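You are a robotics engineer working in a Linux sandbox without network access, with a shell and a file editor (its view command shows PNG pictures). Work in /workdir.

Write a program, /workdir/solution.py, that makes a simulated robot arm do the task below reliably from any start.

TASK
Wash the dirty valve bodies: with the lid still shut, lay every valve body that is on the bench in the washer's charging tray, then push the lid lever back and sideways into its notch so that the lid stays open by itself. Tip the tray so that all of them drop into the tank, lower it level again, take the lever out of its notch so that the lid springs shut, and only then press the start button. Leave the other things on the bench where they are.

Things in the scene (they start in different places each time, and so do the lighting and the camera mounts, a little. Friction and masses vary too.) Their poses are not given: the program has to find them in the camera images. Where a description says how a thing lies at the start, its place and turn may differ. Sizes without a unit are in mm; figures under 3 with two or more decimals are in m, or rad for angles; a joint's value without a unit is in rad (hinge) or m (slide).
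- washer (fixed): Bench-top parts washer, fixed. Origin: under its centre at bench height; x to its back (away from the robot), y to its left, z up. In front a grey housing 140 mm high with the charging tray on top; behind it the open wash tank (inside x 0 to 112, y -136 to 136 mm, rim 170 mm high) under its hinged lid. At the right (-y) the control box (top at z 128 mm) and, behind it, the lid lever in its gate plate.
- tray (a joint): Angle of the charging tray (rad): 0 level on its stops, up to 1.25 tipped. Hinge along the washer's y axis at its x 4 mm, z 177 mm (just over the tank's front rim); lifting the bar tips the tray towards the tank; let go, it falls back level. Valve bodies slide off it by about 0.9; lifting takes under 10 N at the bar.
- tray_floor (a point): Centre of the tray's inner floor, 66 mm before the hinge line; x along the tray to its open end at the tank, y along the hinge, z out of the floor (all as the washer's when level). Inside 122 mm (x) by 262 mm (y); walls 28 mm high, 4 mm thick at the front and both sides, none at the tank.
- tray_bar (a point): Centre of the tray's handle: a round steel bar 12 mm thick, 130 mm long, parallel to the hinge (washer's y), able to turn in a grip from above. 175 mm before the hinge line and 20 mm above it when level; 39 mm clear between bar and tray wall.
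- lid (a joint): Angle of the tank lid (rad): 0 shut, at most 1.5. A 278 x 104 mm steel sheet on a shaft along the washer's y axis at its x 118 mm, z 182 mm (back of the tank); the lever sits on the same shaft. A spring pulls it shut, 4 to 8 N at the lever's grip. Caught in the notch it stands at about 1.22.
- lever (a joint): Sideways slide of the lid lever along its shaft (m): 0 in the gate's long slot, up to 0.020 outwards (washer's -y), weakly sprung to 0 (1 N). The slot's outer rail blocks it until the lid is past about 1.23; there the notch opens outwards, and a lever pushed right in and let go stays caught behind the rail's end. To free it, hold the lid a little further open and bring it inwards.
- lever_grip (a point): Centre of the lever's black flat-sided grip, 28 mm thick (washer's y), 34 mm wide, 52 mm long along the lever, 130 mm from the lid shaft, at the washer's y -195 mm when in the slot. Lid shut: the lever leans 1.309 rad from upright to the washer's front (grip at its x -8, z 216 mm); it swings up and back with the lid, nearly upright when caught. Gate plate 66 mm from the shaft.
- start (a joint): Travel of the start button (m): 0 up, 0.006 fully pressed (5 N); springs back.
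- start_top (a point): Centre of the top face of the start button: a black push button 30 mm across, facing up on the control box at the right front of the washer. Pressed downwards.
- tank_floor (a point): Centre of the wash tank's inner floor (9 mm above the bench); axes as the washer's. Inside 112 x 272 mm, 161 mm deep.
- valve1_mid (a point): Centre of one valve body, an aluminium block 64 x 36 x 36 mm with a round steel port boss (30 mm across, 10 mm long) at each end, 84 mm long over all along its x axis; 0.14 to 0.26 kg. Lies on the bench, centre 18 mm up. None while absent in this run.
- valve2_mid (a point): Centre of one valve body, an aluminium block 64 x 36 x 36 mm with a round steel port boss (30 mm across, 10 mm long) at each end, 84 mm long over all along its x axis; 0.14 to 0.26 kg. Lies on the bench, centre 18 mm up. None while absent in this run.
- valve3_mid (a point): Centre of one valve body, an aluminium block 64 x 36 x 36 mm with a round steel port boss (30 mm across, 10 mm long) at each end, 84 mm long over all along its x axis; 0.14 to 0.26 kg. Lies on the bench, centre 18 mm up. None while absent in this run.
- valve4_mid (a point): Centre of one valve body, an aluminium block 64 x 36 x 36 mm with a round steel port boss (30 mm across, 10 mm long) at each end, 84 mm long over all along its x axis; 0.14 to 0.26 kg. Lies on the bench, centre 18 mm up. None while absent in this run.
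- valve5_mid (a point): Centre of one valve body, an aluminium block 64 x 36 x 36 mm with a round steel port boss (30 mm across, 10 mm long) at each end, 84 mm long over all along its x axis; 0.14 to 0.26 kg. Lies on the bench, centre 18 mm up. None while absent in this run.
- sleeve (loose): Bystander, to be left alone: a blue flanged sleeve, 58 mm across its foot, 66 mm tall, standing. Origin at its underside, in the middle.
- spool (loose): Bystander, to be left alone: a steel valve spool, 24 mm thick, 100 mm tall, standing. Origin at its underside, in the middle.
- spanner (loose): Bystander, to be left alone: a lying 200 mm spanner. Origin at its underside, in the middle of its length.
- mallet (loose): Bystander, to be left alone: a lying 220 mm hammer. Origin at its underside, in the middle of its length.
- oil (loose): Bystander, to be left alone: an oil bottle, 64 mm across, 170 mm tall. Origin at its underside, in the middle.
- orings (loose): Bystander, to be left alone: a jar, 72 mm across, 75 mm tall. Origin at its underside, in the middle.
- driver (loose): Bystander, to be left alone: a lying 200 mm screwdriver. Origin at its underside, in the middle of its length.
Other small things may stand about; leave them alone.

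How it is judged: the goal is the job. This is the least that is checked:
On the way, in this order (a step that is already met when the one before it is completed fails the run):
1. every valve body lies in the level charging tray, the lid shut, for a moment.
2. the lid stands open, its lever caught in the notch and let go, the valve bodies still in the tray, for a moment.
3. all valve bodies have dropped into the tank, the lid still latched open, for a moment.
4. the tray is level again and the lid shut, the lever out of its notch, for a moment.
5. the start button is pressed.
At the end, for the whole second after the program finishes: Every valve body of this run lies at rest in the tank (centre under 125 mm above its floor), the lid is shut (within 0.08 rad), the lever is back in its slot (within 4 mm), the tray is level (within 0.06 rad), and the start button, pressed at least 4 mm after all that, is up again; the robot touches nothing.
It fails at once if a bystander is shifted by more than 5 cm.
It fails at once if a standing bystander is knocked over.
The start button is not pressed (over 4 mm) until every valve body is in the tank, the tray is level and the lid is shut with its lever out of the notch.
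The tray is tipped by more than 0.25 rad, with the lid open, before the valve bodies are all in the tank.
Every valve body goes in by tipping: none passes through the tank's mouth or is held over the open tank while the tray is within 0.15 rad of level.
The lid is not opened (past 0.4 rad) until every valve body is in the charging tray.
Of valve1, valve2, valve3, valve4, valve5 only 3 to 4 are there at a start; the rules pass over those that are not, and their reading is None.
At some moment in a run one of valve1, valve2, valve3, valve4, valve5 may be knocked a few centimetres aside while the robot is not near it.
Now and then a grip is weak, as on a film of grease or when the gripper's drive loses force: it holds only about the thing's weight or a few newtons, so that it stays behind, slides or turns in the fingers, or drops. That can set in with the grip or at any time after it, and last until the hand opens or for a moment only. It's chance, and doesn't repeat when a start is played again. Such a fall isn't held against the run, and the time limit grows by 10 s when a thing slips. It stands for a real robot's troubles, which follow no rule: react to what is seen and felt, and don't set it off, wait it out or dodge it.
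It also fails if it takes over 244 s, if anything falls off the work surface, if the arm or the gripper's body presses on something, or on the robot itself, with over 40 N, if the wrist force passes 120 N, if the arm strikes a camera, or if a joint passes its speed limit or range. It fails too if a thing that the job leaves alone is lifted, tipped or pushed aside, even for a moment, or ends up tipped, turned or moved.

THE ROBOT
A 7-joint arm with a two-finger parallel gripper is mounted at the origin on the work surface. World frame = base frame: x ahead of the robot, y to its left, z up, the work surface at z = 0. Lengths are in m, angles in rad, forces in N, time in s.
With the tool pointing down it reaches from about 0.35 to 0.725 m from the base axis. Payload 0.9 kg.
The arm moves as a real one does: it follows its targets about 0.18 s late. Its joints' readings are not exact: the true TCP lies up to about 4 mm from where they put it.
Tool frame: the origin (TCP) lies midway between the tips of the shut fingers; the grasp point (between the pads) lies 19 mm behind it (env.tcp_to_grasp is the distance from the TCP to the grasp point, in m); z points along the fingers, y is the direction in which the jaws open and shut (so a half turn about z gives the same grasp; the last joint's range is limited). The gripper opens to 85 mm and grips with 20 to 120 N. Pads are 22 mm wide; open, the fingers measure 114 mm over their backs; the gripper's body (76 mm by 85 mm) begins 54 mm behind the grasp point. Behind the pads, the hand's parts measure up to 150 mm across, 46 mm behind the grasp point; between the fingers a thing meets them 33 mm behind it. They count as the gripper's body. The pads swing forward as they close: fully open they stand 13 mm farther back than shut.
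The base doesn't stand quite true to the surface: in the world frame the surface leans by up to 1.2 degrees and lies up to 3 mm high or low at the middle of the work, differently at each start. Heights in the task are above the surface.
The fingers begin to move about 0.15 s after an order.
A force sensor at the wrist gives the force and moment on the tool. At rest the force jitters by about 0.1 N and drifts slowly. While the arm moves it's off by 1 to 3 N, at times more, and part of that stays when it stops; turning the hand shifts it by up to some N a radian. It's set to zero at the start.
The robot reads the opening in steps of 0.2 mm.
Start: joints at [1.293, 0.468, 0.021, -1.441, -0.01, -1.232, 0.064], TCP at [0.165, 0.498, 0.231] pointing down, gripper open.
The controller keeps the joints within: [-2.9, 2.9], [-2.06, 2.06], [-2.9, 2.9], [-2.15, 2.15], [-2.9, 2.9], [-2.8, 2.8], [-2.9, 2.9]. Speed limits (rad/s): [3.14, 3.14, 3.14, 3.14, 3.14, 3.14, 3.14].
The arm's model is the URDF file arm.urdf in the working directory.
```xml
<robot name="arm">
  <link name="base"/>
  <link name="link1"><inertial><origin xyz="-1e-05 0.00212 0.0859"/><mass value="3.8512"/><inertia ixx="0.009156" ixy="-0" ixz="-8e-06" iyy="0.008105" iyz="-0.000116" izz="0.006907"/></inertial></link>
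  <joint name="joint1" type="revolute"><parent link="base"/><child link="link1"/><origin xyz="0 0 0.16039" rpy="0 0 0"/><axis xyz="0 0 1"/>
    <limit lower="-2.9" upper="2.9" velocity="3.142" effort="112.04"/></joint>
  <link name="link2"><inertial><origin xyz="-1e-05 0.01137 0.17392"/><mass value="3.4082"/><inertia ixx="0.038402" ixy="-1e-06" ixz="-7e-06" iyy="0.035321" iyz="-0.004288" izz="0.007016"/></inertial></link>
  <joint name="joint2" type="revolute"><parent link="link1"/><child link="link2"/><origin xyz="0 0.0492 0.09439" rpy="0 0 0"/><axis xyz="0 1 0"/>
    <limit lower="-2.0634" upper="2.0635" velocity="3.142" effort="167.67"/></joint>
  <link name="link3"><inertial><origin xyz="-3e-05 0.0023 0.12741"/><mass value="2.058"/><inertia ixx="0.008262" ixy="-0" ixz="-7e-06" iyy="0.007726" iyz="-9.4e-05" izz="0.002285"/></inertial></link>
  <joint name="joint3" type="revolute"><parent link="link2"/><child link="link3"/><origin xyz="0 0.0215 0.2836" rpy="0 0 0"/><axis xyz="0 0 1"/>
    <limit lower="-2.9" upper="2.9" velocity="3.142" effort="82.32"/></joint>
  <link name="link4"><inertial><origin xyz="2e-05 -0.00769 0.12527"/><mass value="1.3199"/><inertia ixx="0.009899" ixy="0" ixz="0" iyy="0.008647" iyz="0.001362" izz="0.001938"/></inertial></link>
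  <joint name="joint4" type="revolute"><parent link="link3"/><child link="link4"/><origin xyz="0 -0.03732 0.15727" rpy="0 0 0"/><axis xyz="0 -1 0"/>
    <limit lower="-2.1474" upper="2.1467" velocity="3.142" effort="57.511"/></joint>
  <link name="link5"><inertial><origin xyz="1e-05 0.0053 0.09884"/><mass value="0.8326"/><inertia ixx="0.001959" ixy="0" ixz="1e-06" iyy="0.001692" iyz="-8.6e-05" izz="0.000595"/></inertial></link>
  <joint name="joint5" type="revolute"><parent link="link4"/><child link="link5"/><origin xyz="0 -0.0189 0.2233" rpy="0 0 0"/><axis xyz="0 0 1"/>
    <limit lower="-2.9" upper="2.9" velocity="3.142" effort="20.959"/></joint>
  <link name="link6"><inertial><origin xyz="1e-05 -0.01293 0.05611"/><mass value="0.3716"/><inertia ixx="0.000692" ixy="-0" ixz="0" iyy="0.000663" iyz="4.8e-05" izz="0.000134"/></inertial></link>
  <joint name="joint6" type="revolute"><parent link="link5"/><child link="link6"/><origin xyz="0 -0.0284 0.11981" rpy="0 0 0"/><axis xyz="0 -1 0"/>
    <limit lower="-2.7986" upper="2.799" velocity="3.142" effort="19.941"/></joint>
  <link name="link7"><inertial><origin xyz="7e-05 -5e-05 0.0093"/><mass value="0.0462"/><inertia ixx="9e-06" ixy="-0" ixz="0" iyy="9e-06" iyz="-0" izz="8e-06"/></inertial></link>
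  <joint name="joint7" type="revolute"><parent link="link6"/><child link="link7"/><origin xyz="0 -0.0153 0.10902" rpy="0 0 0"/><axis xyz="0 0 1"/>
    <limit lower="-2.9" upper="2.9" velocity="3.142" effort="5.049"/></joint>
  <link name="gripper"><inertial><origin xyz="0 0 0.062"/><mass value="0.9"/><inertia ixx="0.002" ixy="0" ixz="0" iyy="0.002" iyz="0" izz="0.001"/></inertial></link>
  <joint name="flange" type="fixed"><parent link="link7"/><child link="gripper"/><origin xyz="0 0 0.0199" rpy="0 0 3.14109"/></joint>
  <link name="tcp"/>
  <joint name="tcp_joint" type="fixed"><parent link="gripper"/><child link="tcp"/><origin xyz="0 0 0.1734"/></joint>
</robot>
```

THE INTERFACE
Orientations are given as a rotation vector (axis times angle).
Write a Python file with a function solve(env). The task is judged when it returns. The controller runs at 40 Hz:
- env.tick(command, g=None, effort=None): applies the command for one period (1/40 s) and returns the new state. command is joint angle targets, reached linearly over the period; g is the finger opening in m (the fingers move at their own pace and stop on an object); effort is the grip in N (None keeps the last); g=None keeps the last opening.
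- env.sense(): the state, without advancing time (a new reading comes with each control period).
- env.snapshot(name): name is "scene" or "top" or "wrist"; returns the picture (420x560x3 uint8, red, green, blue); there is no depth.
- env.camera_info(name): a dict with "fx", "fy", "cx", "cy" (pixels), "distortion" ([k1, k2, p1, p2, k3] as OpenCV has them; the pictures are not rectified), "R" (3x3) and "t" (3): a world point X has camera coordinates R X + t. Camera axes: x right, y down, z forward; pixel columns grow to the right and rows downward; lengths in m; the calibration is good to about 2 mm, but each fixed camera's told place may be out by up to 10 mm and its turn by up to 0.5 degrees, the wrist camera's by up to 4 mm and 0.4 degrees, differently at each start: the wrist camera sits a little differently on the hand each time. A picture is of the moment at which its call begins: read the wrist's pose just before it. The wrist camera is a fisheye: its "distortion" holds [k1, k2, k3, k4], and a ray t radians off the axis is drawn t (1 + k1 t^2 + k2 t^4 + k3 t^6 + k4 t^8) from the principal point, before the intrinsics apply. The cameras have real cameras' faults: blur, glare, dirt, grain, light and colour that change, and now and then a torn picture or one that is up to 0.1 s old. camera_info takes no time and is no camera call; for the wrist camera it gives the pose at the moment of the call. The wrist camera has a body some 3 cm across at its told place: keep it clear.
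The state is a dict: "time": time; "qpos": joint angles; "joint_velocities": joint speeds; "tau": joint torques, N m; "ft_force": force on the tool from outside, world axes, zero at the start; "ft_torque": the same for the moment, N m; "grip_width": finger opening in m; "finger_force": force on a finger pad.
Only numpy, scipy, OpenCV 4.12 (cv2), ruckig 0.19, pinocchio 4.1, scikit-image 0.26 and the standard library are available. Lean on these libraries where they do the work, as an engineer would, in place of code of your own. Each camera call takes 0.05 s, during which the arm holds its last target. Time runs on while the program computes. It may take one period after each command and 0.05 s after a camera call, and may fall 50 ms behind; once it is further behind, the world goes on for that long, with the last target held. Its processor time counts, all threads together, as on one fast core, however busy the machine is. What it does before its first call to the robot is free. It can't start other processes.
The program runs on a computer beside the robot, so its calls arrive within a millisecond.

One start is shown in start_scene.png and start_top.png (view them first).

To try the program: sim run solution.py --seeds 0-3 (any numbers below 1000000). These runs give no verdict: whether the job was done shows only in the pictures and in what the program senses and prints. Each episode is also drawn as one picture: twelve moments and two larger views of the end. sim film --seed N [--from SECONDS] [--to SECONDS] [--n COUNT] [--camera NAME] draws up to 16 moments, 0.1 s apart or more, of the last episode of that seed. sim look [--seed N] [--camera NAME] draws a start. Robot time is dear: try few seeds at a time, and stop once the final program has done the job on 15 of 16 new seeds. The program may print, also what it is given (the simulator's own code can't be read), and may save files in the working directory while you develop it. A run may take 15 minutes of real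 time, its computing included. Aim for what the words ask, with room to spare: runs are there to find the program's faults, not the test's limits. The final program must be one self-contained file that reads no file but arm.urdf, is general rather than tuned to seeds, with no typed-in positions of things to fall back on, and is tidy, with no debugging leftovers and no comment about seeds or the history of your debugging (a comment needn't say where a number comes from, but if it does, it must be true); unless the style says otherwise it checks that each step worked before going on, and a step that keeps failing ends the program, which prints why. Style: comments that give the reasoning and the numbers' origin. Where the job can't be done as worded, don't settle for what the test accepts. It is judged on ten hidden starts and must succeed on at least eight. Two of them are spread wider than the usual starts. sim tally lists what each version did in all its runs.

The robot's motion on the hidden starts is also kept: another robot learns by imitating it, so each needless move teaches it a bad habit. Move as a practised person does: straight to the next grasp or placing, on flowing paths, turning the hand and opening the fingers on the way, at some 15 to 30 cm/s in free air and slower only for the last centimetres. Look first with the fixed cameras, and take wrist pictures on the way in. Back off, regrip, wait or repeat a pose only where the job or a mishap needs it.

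View /workdir/start_scene.png

View /workdir/start_top.png

```bash
cd /workdir; ls -la; sim --help; cat arm.urdf | head -60; nproc; which python python3; python3 -c "import cv2, pinocchio, ruckig, matplotlib"
```

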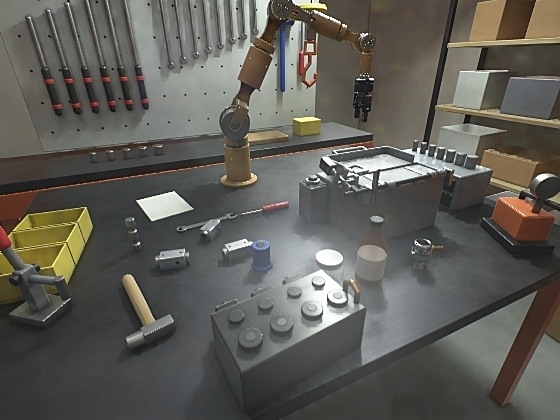

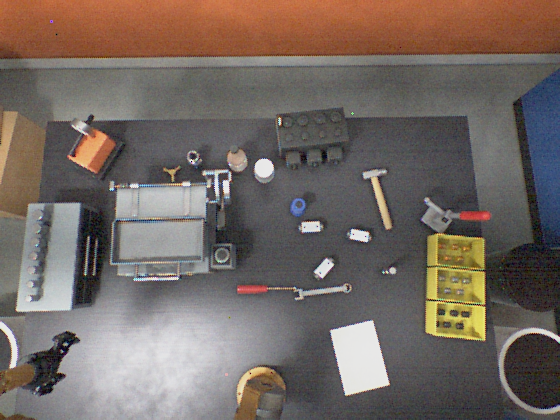

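```text
total 716
drwxr-xr-x  3 agent agent   4096 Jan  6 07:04 .
drwxr-xr-x 23 root  root    4096 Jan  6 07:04 ..
-rw-r--r--  1 agent agent   3454 Jan  1  1970 arm.urdf
drwxr-xr-x  2 agent agent   4096 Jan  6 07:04 pics
-rw-r--r--  1 agent agent 299197 Jan  1  1970 start_scene.png
-rw-r--r--  1 agent agent 411838 Jan  1  1970 start_top.png
usage: sim [-h] {run,look,film,tally} ...

positional arguments:
  {run,look,film,tally}

options:
  -h, --help            show this help message and exit
<robot name="arm">
  <link name="base"/>
  <link name="link1"><inertial><origin xyz="-1e-05 0.00212 0.0859"/><mass value="3.8512"/><inertia ixx="0.009156" ixy="-0" ixz="-8e-06" iyy="0.008105" iyz="-0.000116" izz="0.006907"/></inertial></link>
  <joint name="joint1" type="revolute"><parent link="base"/><child link="link1"/><origin xyz="0 0 0.16039" rpy="0 0 0"/><axis xyz="0 0 1"/>
    <limit lower="-2.9" upper="2.9" velocity="3.142" effort="112.04"/></joint>
  <link name="link2"><inertial><origin xyz="-1e-05 0.01137 0.17392"/><mass value="3.4082"/><inertia ixx="0.038402" ixy="-1e-06" ixz="-7e-06" iyy="0.035321" iyz="-0.004288" izz="0.007016"/></inertial></link>
  <joint name="joint2" type="revolute"><parent link="link1"/><child link="link2"/><origin xyz="0 0.0492 0.09439" rpy="0 0 0"/><axis xyz="0 1 0"/>
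    <limit lower="-2.0634" upper="2.0635" velocity="3.142" effort="167.67"/></joint>
  <link name="link3"><inertial><origin xyz="-3e-05 0.0023 0.12741"/><mass value="2.058"/><inertia ixx="0.008262" ixy="-0" ixz="-7e-06" iyy="0.007726" iyz="-9.4e-05" izz="0.002285"/></inertial></link>
  <joint name="joint3" type="revolute"><parent link="link2"/><child link="link3"/><origin xyz="0 0.0215 0.2836" rpy="0 0 0"/><axis xyz="0 0 1"/>
    <limit lower="-2.9" upper="2.9" velocity="3.142" effort="82.32"/></joint>
  <link name="link4"><inertial><origin xyz="2e-05 -0.00769 0.12527"/><mass value="1.3199"/><inertia ixx="0.009899" ixy="0" ixz="0" iyy="0.008647" iyz="0.001362" izz="0.001938"/></inertial></link>
  <joint name="joint4" type="revolute"><parent link="link3"/><child link="link4"/><origin xyz="0 -0.03732 0.15727" rpy="0 0 0"/><axis xyz="0 -1 0"/>
    <limit lower="-2.1474" upper="2.1467" velocity="3.142" effort="57.511"/></joint>
  <link name="link5"><inertial><origin xyz="1e-05 0.0053 0.09884"/><mass value="0.8326"/><inertia ixx="0.001959" ixy="0" ixz="1e-06" iyy="0.001692" iyz="-8.6e-05" izz="0.000595"/></inertial></link>
  <joint name="joint5" type="revolute"><parent link="link4"/><child link="link5"/><origin xyz="0 -0.0189 0.2233" rpy="0 0 0"/><axis xyz="0 0 1"/>
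    <limit lower="-2.9" upper="2.9" velocity="3.142" effort="20.959"/></joint>
  <link name="link6"><inertial><origin xyz="1e-05 -0.01293 0.05611"/><mass value="0.3716"/><inertia ixx="0.000692" ixy="-0" ixz="0" iyy="0.000663" iyz="4.8e-05" izz="0.000134"/></inertial></link>
  <joint name="joint6" type="revolute"><parent link="link5"/><child link="link6"/><origin xyz="0 -0.0284 0.11981" rpy="0 0 0"/><axis xyz="0 -1 0"/>
    <limit lower="-2.7986" upper="2.799" velocity="3.142" effort="19.941"/></joint>
  <link name="link7"><inertial><origin xyz="7e-05 -5e-05 0.0093"/><mass value="0.0462"/><inertia ixx="9e-06" ixy="-0" ixz="0" iyy="9e-06" iyz="-0" izz="8e-06"/></inertial></link>
  <joint name="joint7" type="revolute"><parent link="link6"/><child link="link7"/><origin xyz="0 -0.0153 0.10902" rpy="0 0 0"/><axis xyz="0 0 1"/>
    <limit lower="-2.9" upper="2.9" velocity="3.142" effort="5.049"/></joint>
  <link name="gripper"><inertial><origin xyz="0 0 0.062"/><mass value="0.9"/><inertia ixx="0.002" ixy="0" ixz="0" iyy="0.002" iyz="0" izz="0.001"/></inertial></link>
  <joint name="flange" type="fixed"><parent link="link7"/><child link="gripper"/><origin xyz="0 0 0.0199" rpy="0 0 3.14109"/></joint>
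  <link name="tcp"/>
  <joint name="tcp_joint" type="fixed"><parent link="gripper"/><child link="tcp"/><origin xyz="0 0 0.1734"/></joint>
</robot>4
/bin/python
/bin/python3
Traceback (most recent call last):
  File "<string>", line 1, in <module>
    import cv2, pinocchio, ruckig, matplotlib
ModuleNotFoundError: No module named 'matplotlib'
```

```bash
cd /workdir; for c in run look film tally; do sim $c --help; done; ls pics; sim tally; for s in 0 1 2 3 4 5; do sim look --seed $s; done; ls -R . 
```

```text
usage: sim run [-h] [--seeds SEEDS] [--film] program

positional arguments:
  program

options:
  -h, --help     show this help message and exit
  --seeds SEEDS
  --film
usage: sim look [-h] [--seed SEED] [--camera CAMERA]

options:
  -h, --help       show this help message and exit
  --seed SEED
  --camera CAMERA
usage: sim film [-h] [--seed SEED] [--from START] [--to STOP] [--n N]
                [--camera CAMERA]

options:
  -h, --help       show this help message and exit
  --seed SEED
  --from START
  --to STOP
  --n N
  --camera CAMERA
usage: sim tally [-h] [program]

positional arguments:
  program

options:
  -h, --help  show this help message and exit
no runs yet
picture: /workdir/pics/look_1.png
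picture: /workdir/pics/look_2.png
picture: /workdir/pics/look_3.png
picture: /workdir/pics/look_4.png
picture: /workdir/pics/look_5.png
picture: /workdir/pics/look_6.png
.:
arm.urdf
pics
start_scene.png
start_top.png

./pics:
look_1.png
look_2.png
look_3.png
look_4.png
look_5.png
look_6.png
```

```bash
cd /workdir; python -c "
import cv2
for i in range(1,7): print(cv2.imread(f'pics/look_{i}.png').shape)"
```

View /workdir/pics/look_1.png

```text
(420, 560, 3)
(420, 560, 3)
(420, 560, 3)
(420, 560, 3)
(420, 560, 3)
(420, 560, 3)
```

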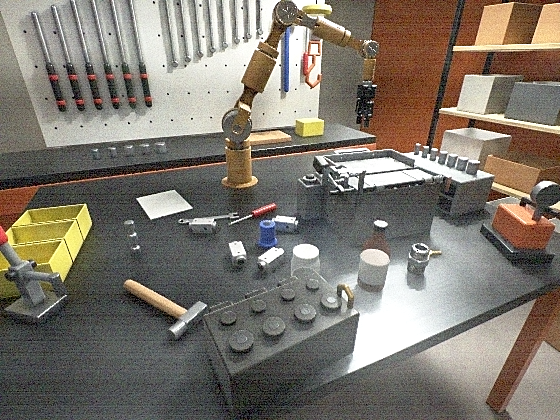

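```bash
cd /workdir; mkdir -p looks; time (for s in $(seq 0 11); do for c in top scene; do p=$(sim look --seed $s --camera $c | sed 's/picture: //'); mv $p looks/${c}_$s.png; done; done); sim look --seed 0 --camera wrist
python -c "
import cv2,numpy as np
for c in ['top','scene']:
  ims=[cv2.imread(f'looks/{c}_{i}.png') for i in range(12)]
  cv2.imwrite(f'looks/m_{c}.png',np.vstack([np.hstack(ims[i*3:i*3+3]) for i in range(4)]))"
```

View /workdir/looks/m_top.png

View /workdir/looks/m_scene.png

```text
picture: /workdir/pics/look_31.png

real	0m25.682s
user	0m0.723s
sys	0m0.174s
```

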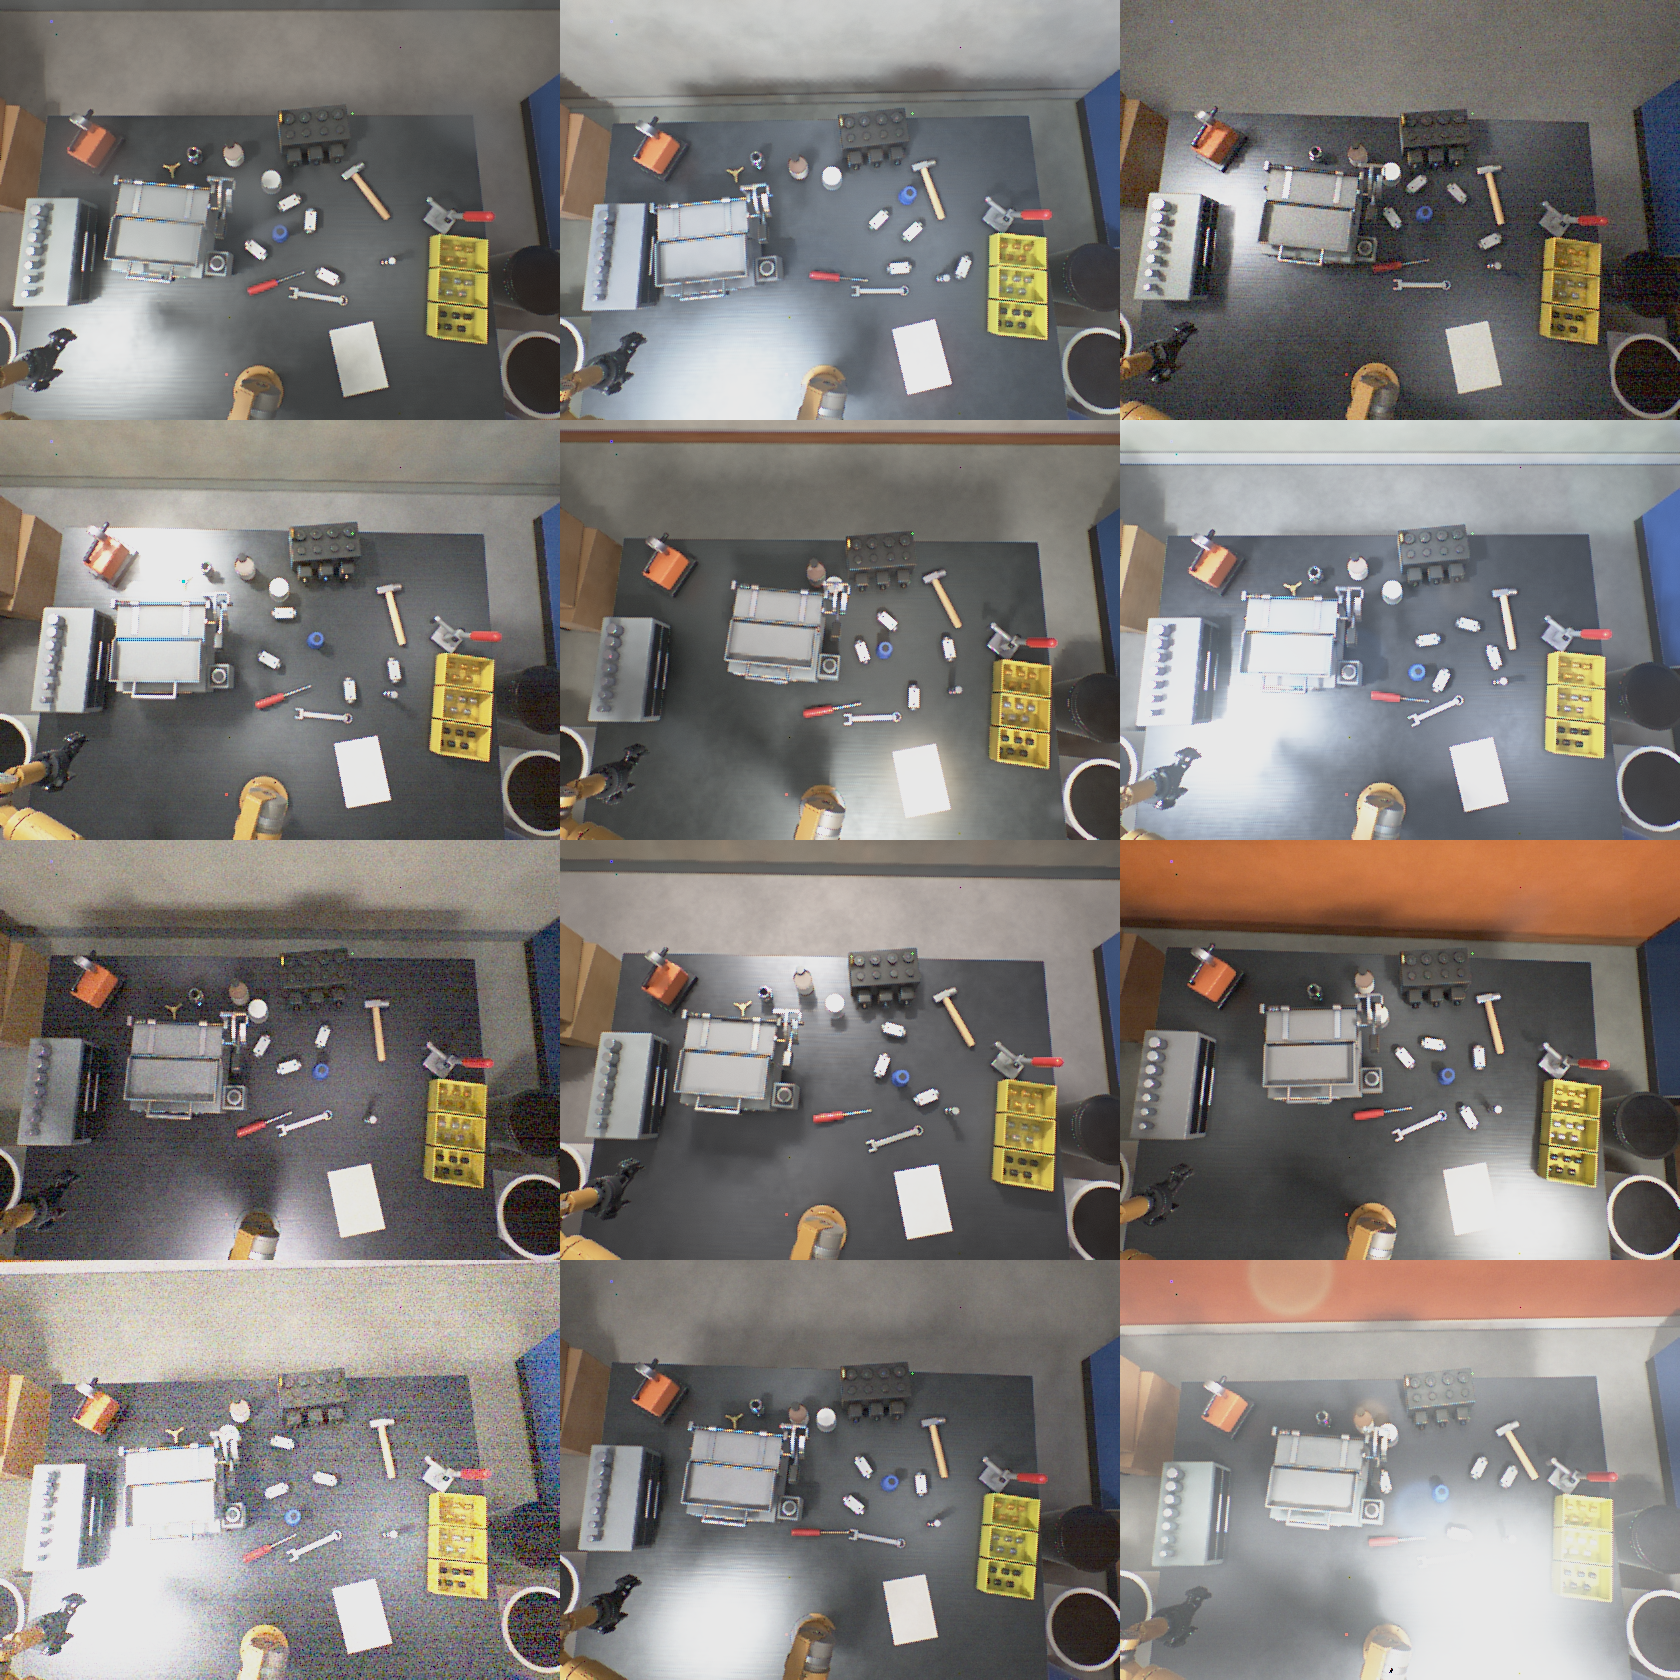

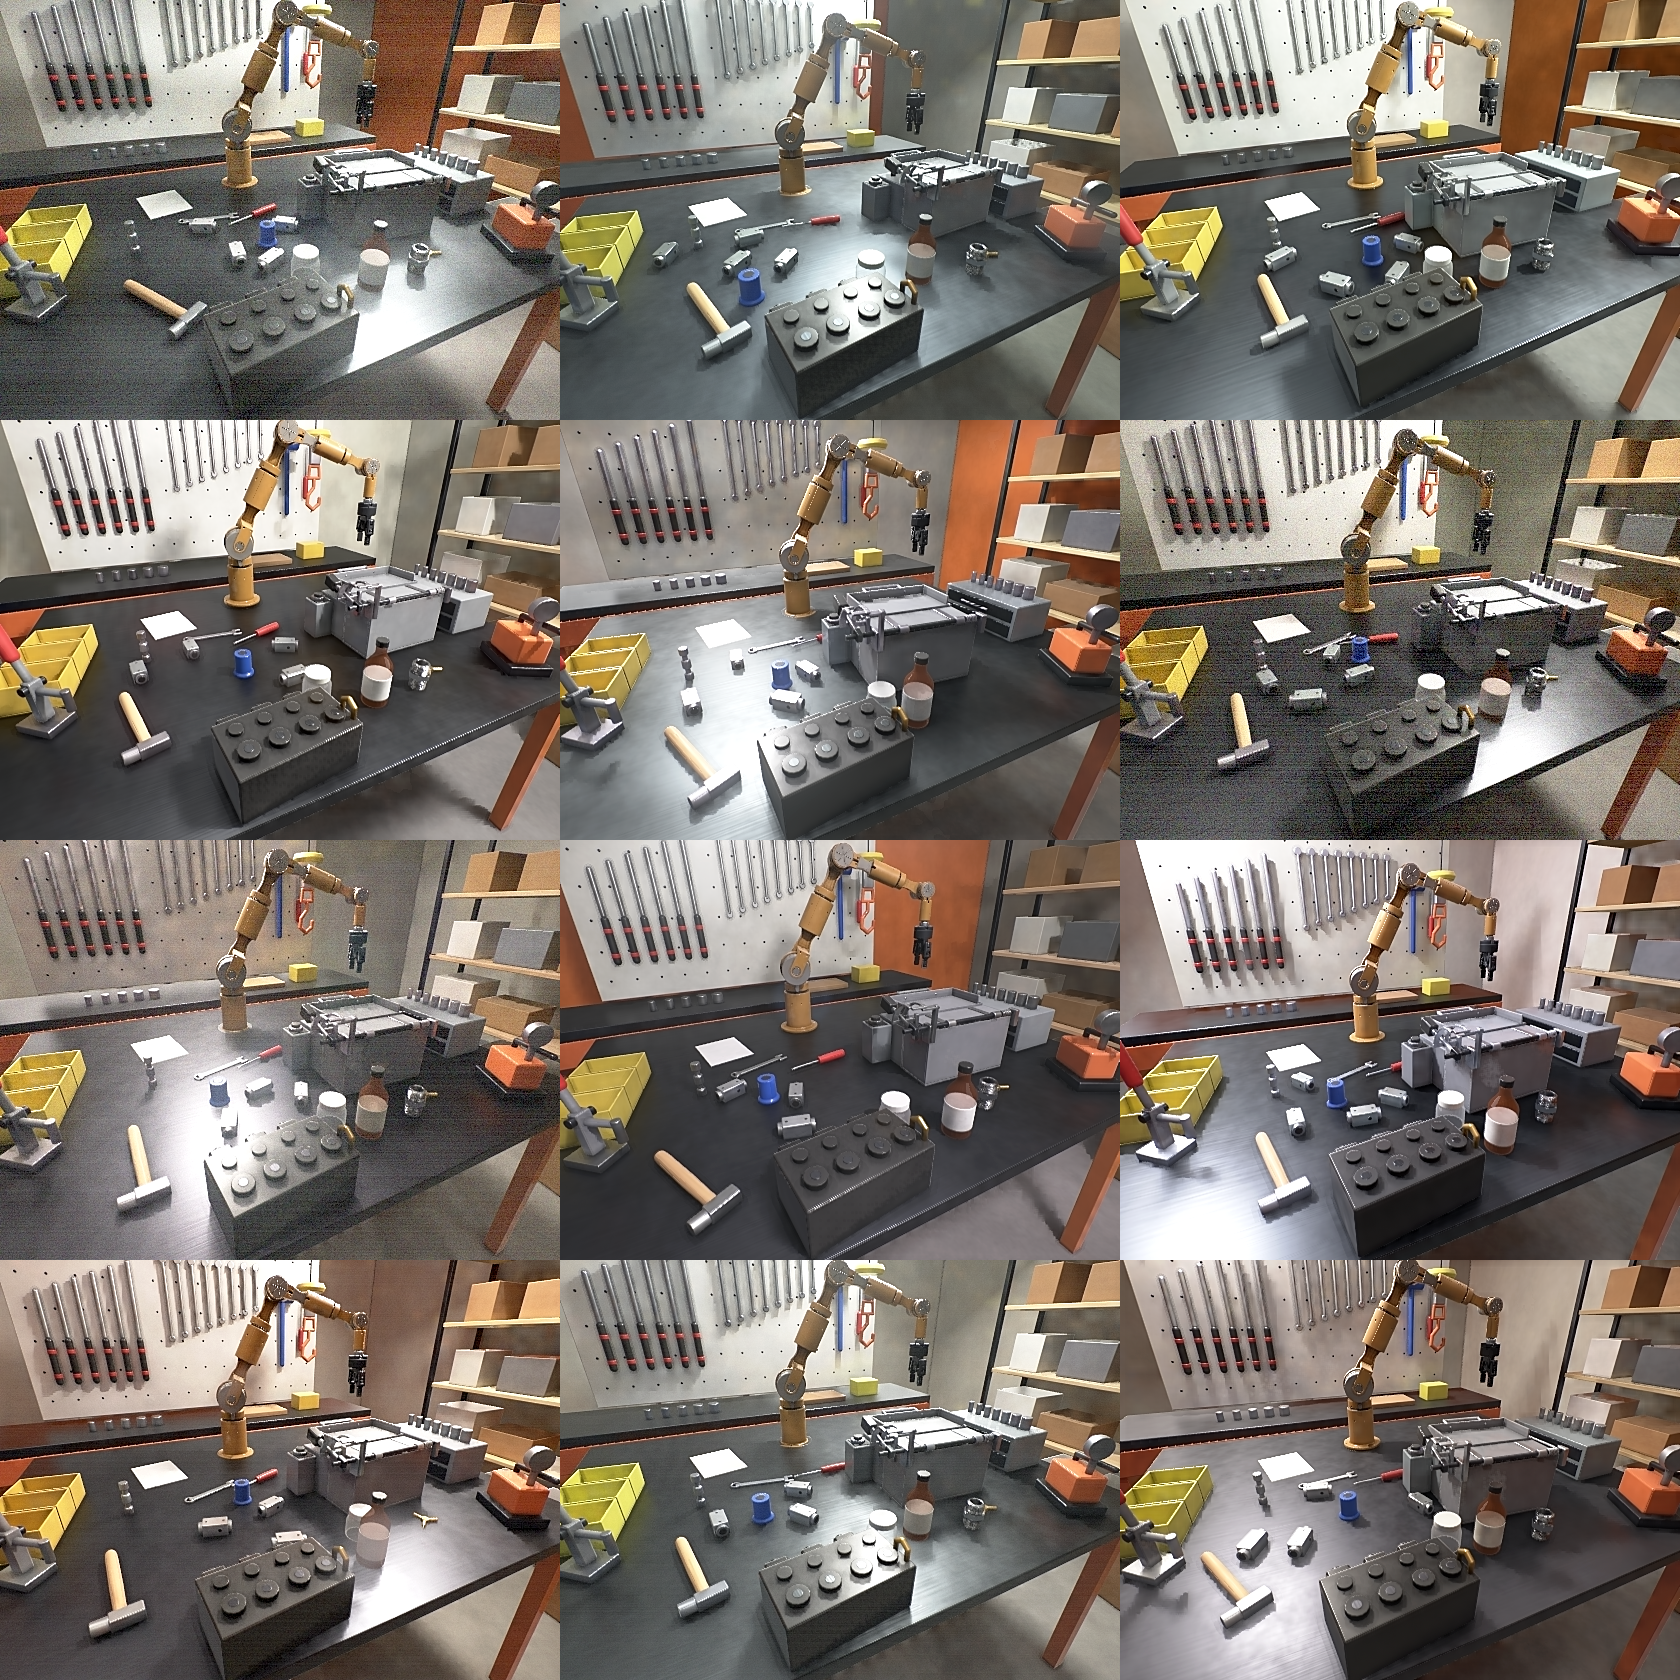

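View /workdir/pics/look_31.png

```bash
cd /workdir; mkdir -p dev data; cat > dev/probe0.py <<'E'
import numpy as np, pickle, time, os
def solve(env):
    s=env.sense(); print(s)
    print([a for a in dir(env) if not a.startswith('_')], env.tcp_to_grasp)
    out={'s':s}
    for c in ['top','scene','wrist']:
        ci=env.camera_info(c); print(c,ci, -np.array(ci['R']).T@np.array(ci['t']))
        out[c]=(ci,[env.snapshot(c) for _ in range(4)])
    print(env.sense()['time'], os.getcwd())
    pickle.dump(out,open(f'data/p0_{int(time.time()*1000)}.pkl','wb'))
E
sim run dev/probe0.py --seeds 0; ls data
```

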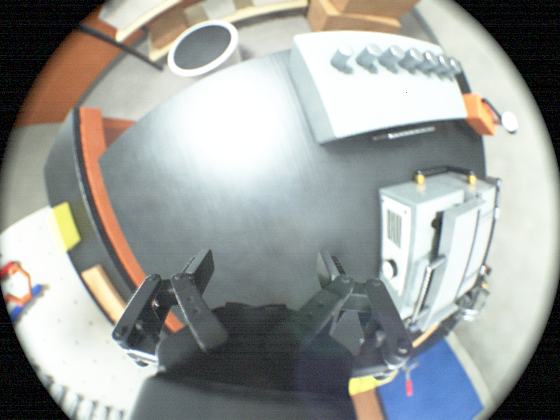

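```text
seed 0: ran (1.9 s)
  peaks (forces smoothed over 0.04 s; joint_speed as a share of its limit): {'wrist_N': 0.07, 'joint_speed': 0.0}
  printed:
    {'time': 0.0, 'qpos': array([ 1.29339346,  0.46905048,  0.02057696, -1.4420251 , -0.00968548,
           -1.23201866,  0.06441501]), 'joint_velocities': array([-0.0039556 , -0.00182974, -0.00312274,  0.00459942,  0.00131964,
            0.00625227,  0.00067775]), 'tau': array([-5.32858105e-02, -2.78914777e+01, -9.97332432e-01,  1.05408530e+01,
           -4.90882946e-01, -6.55394032e-03,  1.29013542e-02]), 'ft_force': array([0., 0., 0.]), 'ft_torque': array([-0.0039634 , -0.00256367, -0.00596158]), 'finger_force': 0.0, 'grip_width': 0.085306}
    ['IKError', 'camera_info', 'sense', 'snapshot', 'tcp_to_grasp', 'tick'] 0.0187
    top {'fx': 360.955, 'fy': 360.955, 'cx': 279.5, 'cy': 209.5, 'distortion': array([-0.,  0.,  0.,  0.,  0.]), 'R': array([[-0.0101404 , -0.99990189, -0.00966315],
           [-0.98298239,  0.01174047, -0.18332425],
           [ 0.18341971,  0.00763972, -0.98300501]]), 't': array([-0.06507938,  0.59866769,  1.18084524])} [ 0.37122957 -0.08112297  1.26989822]
    scene {'fx': 305.08333333333337, 'fy': 305.08333333333337, 'cx': 279.7916666666667, 'cy': 209.79166666666666, 'distortion': array([0., 0., 0., 0., 0.]), 'R': array([[ 0.40912634,  0.9123376 ,  0.01599177],
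           [ 0.40385012, -0.16533017, -0.89976164],
           [-0.81824246,  0.37457447, -0.43608858]]), 't': array([-0.18071863, -0.10852487,  1.36225209])} [ 1.23241704 -0.36333088  0.49930607]
    wrist {'fx': 187.17125, 'fy': 187.48625, 'cx': 279.07124999999996, 'cy': 213.595, 'distortion': array([-0.0185 , -0.00688,  0.00147, -0.0001 ]), 'R': array([[ 9.49282054e-01, -3.14424953e-01, -7.28540712e-04],
           [-2.99633857e-01, -9.05323640e-01,  3.01012721e-01],
           [-9.53054759e-02, -2.85527679e-01, -9.53619846e-01]]), 't': array([-0.01311434,  0.46119837,  0.53807193])} [0.20192106 0.56704474 0.37427994]
    0.6 /workdir
1 run
p0_1799219140645.pkl
```

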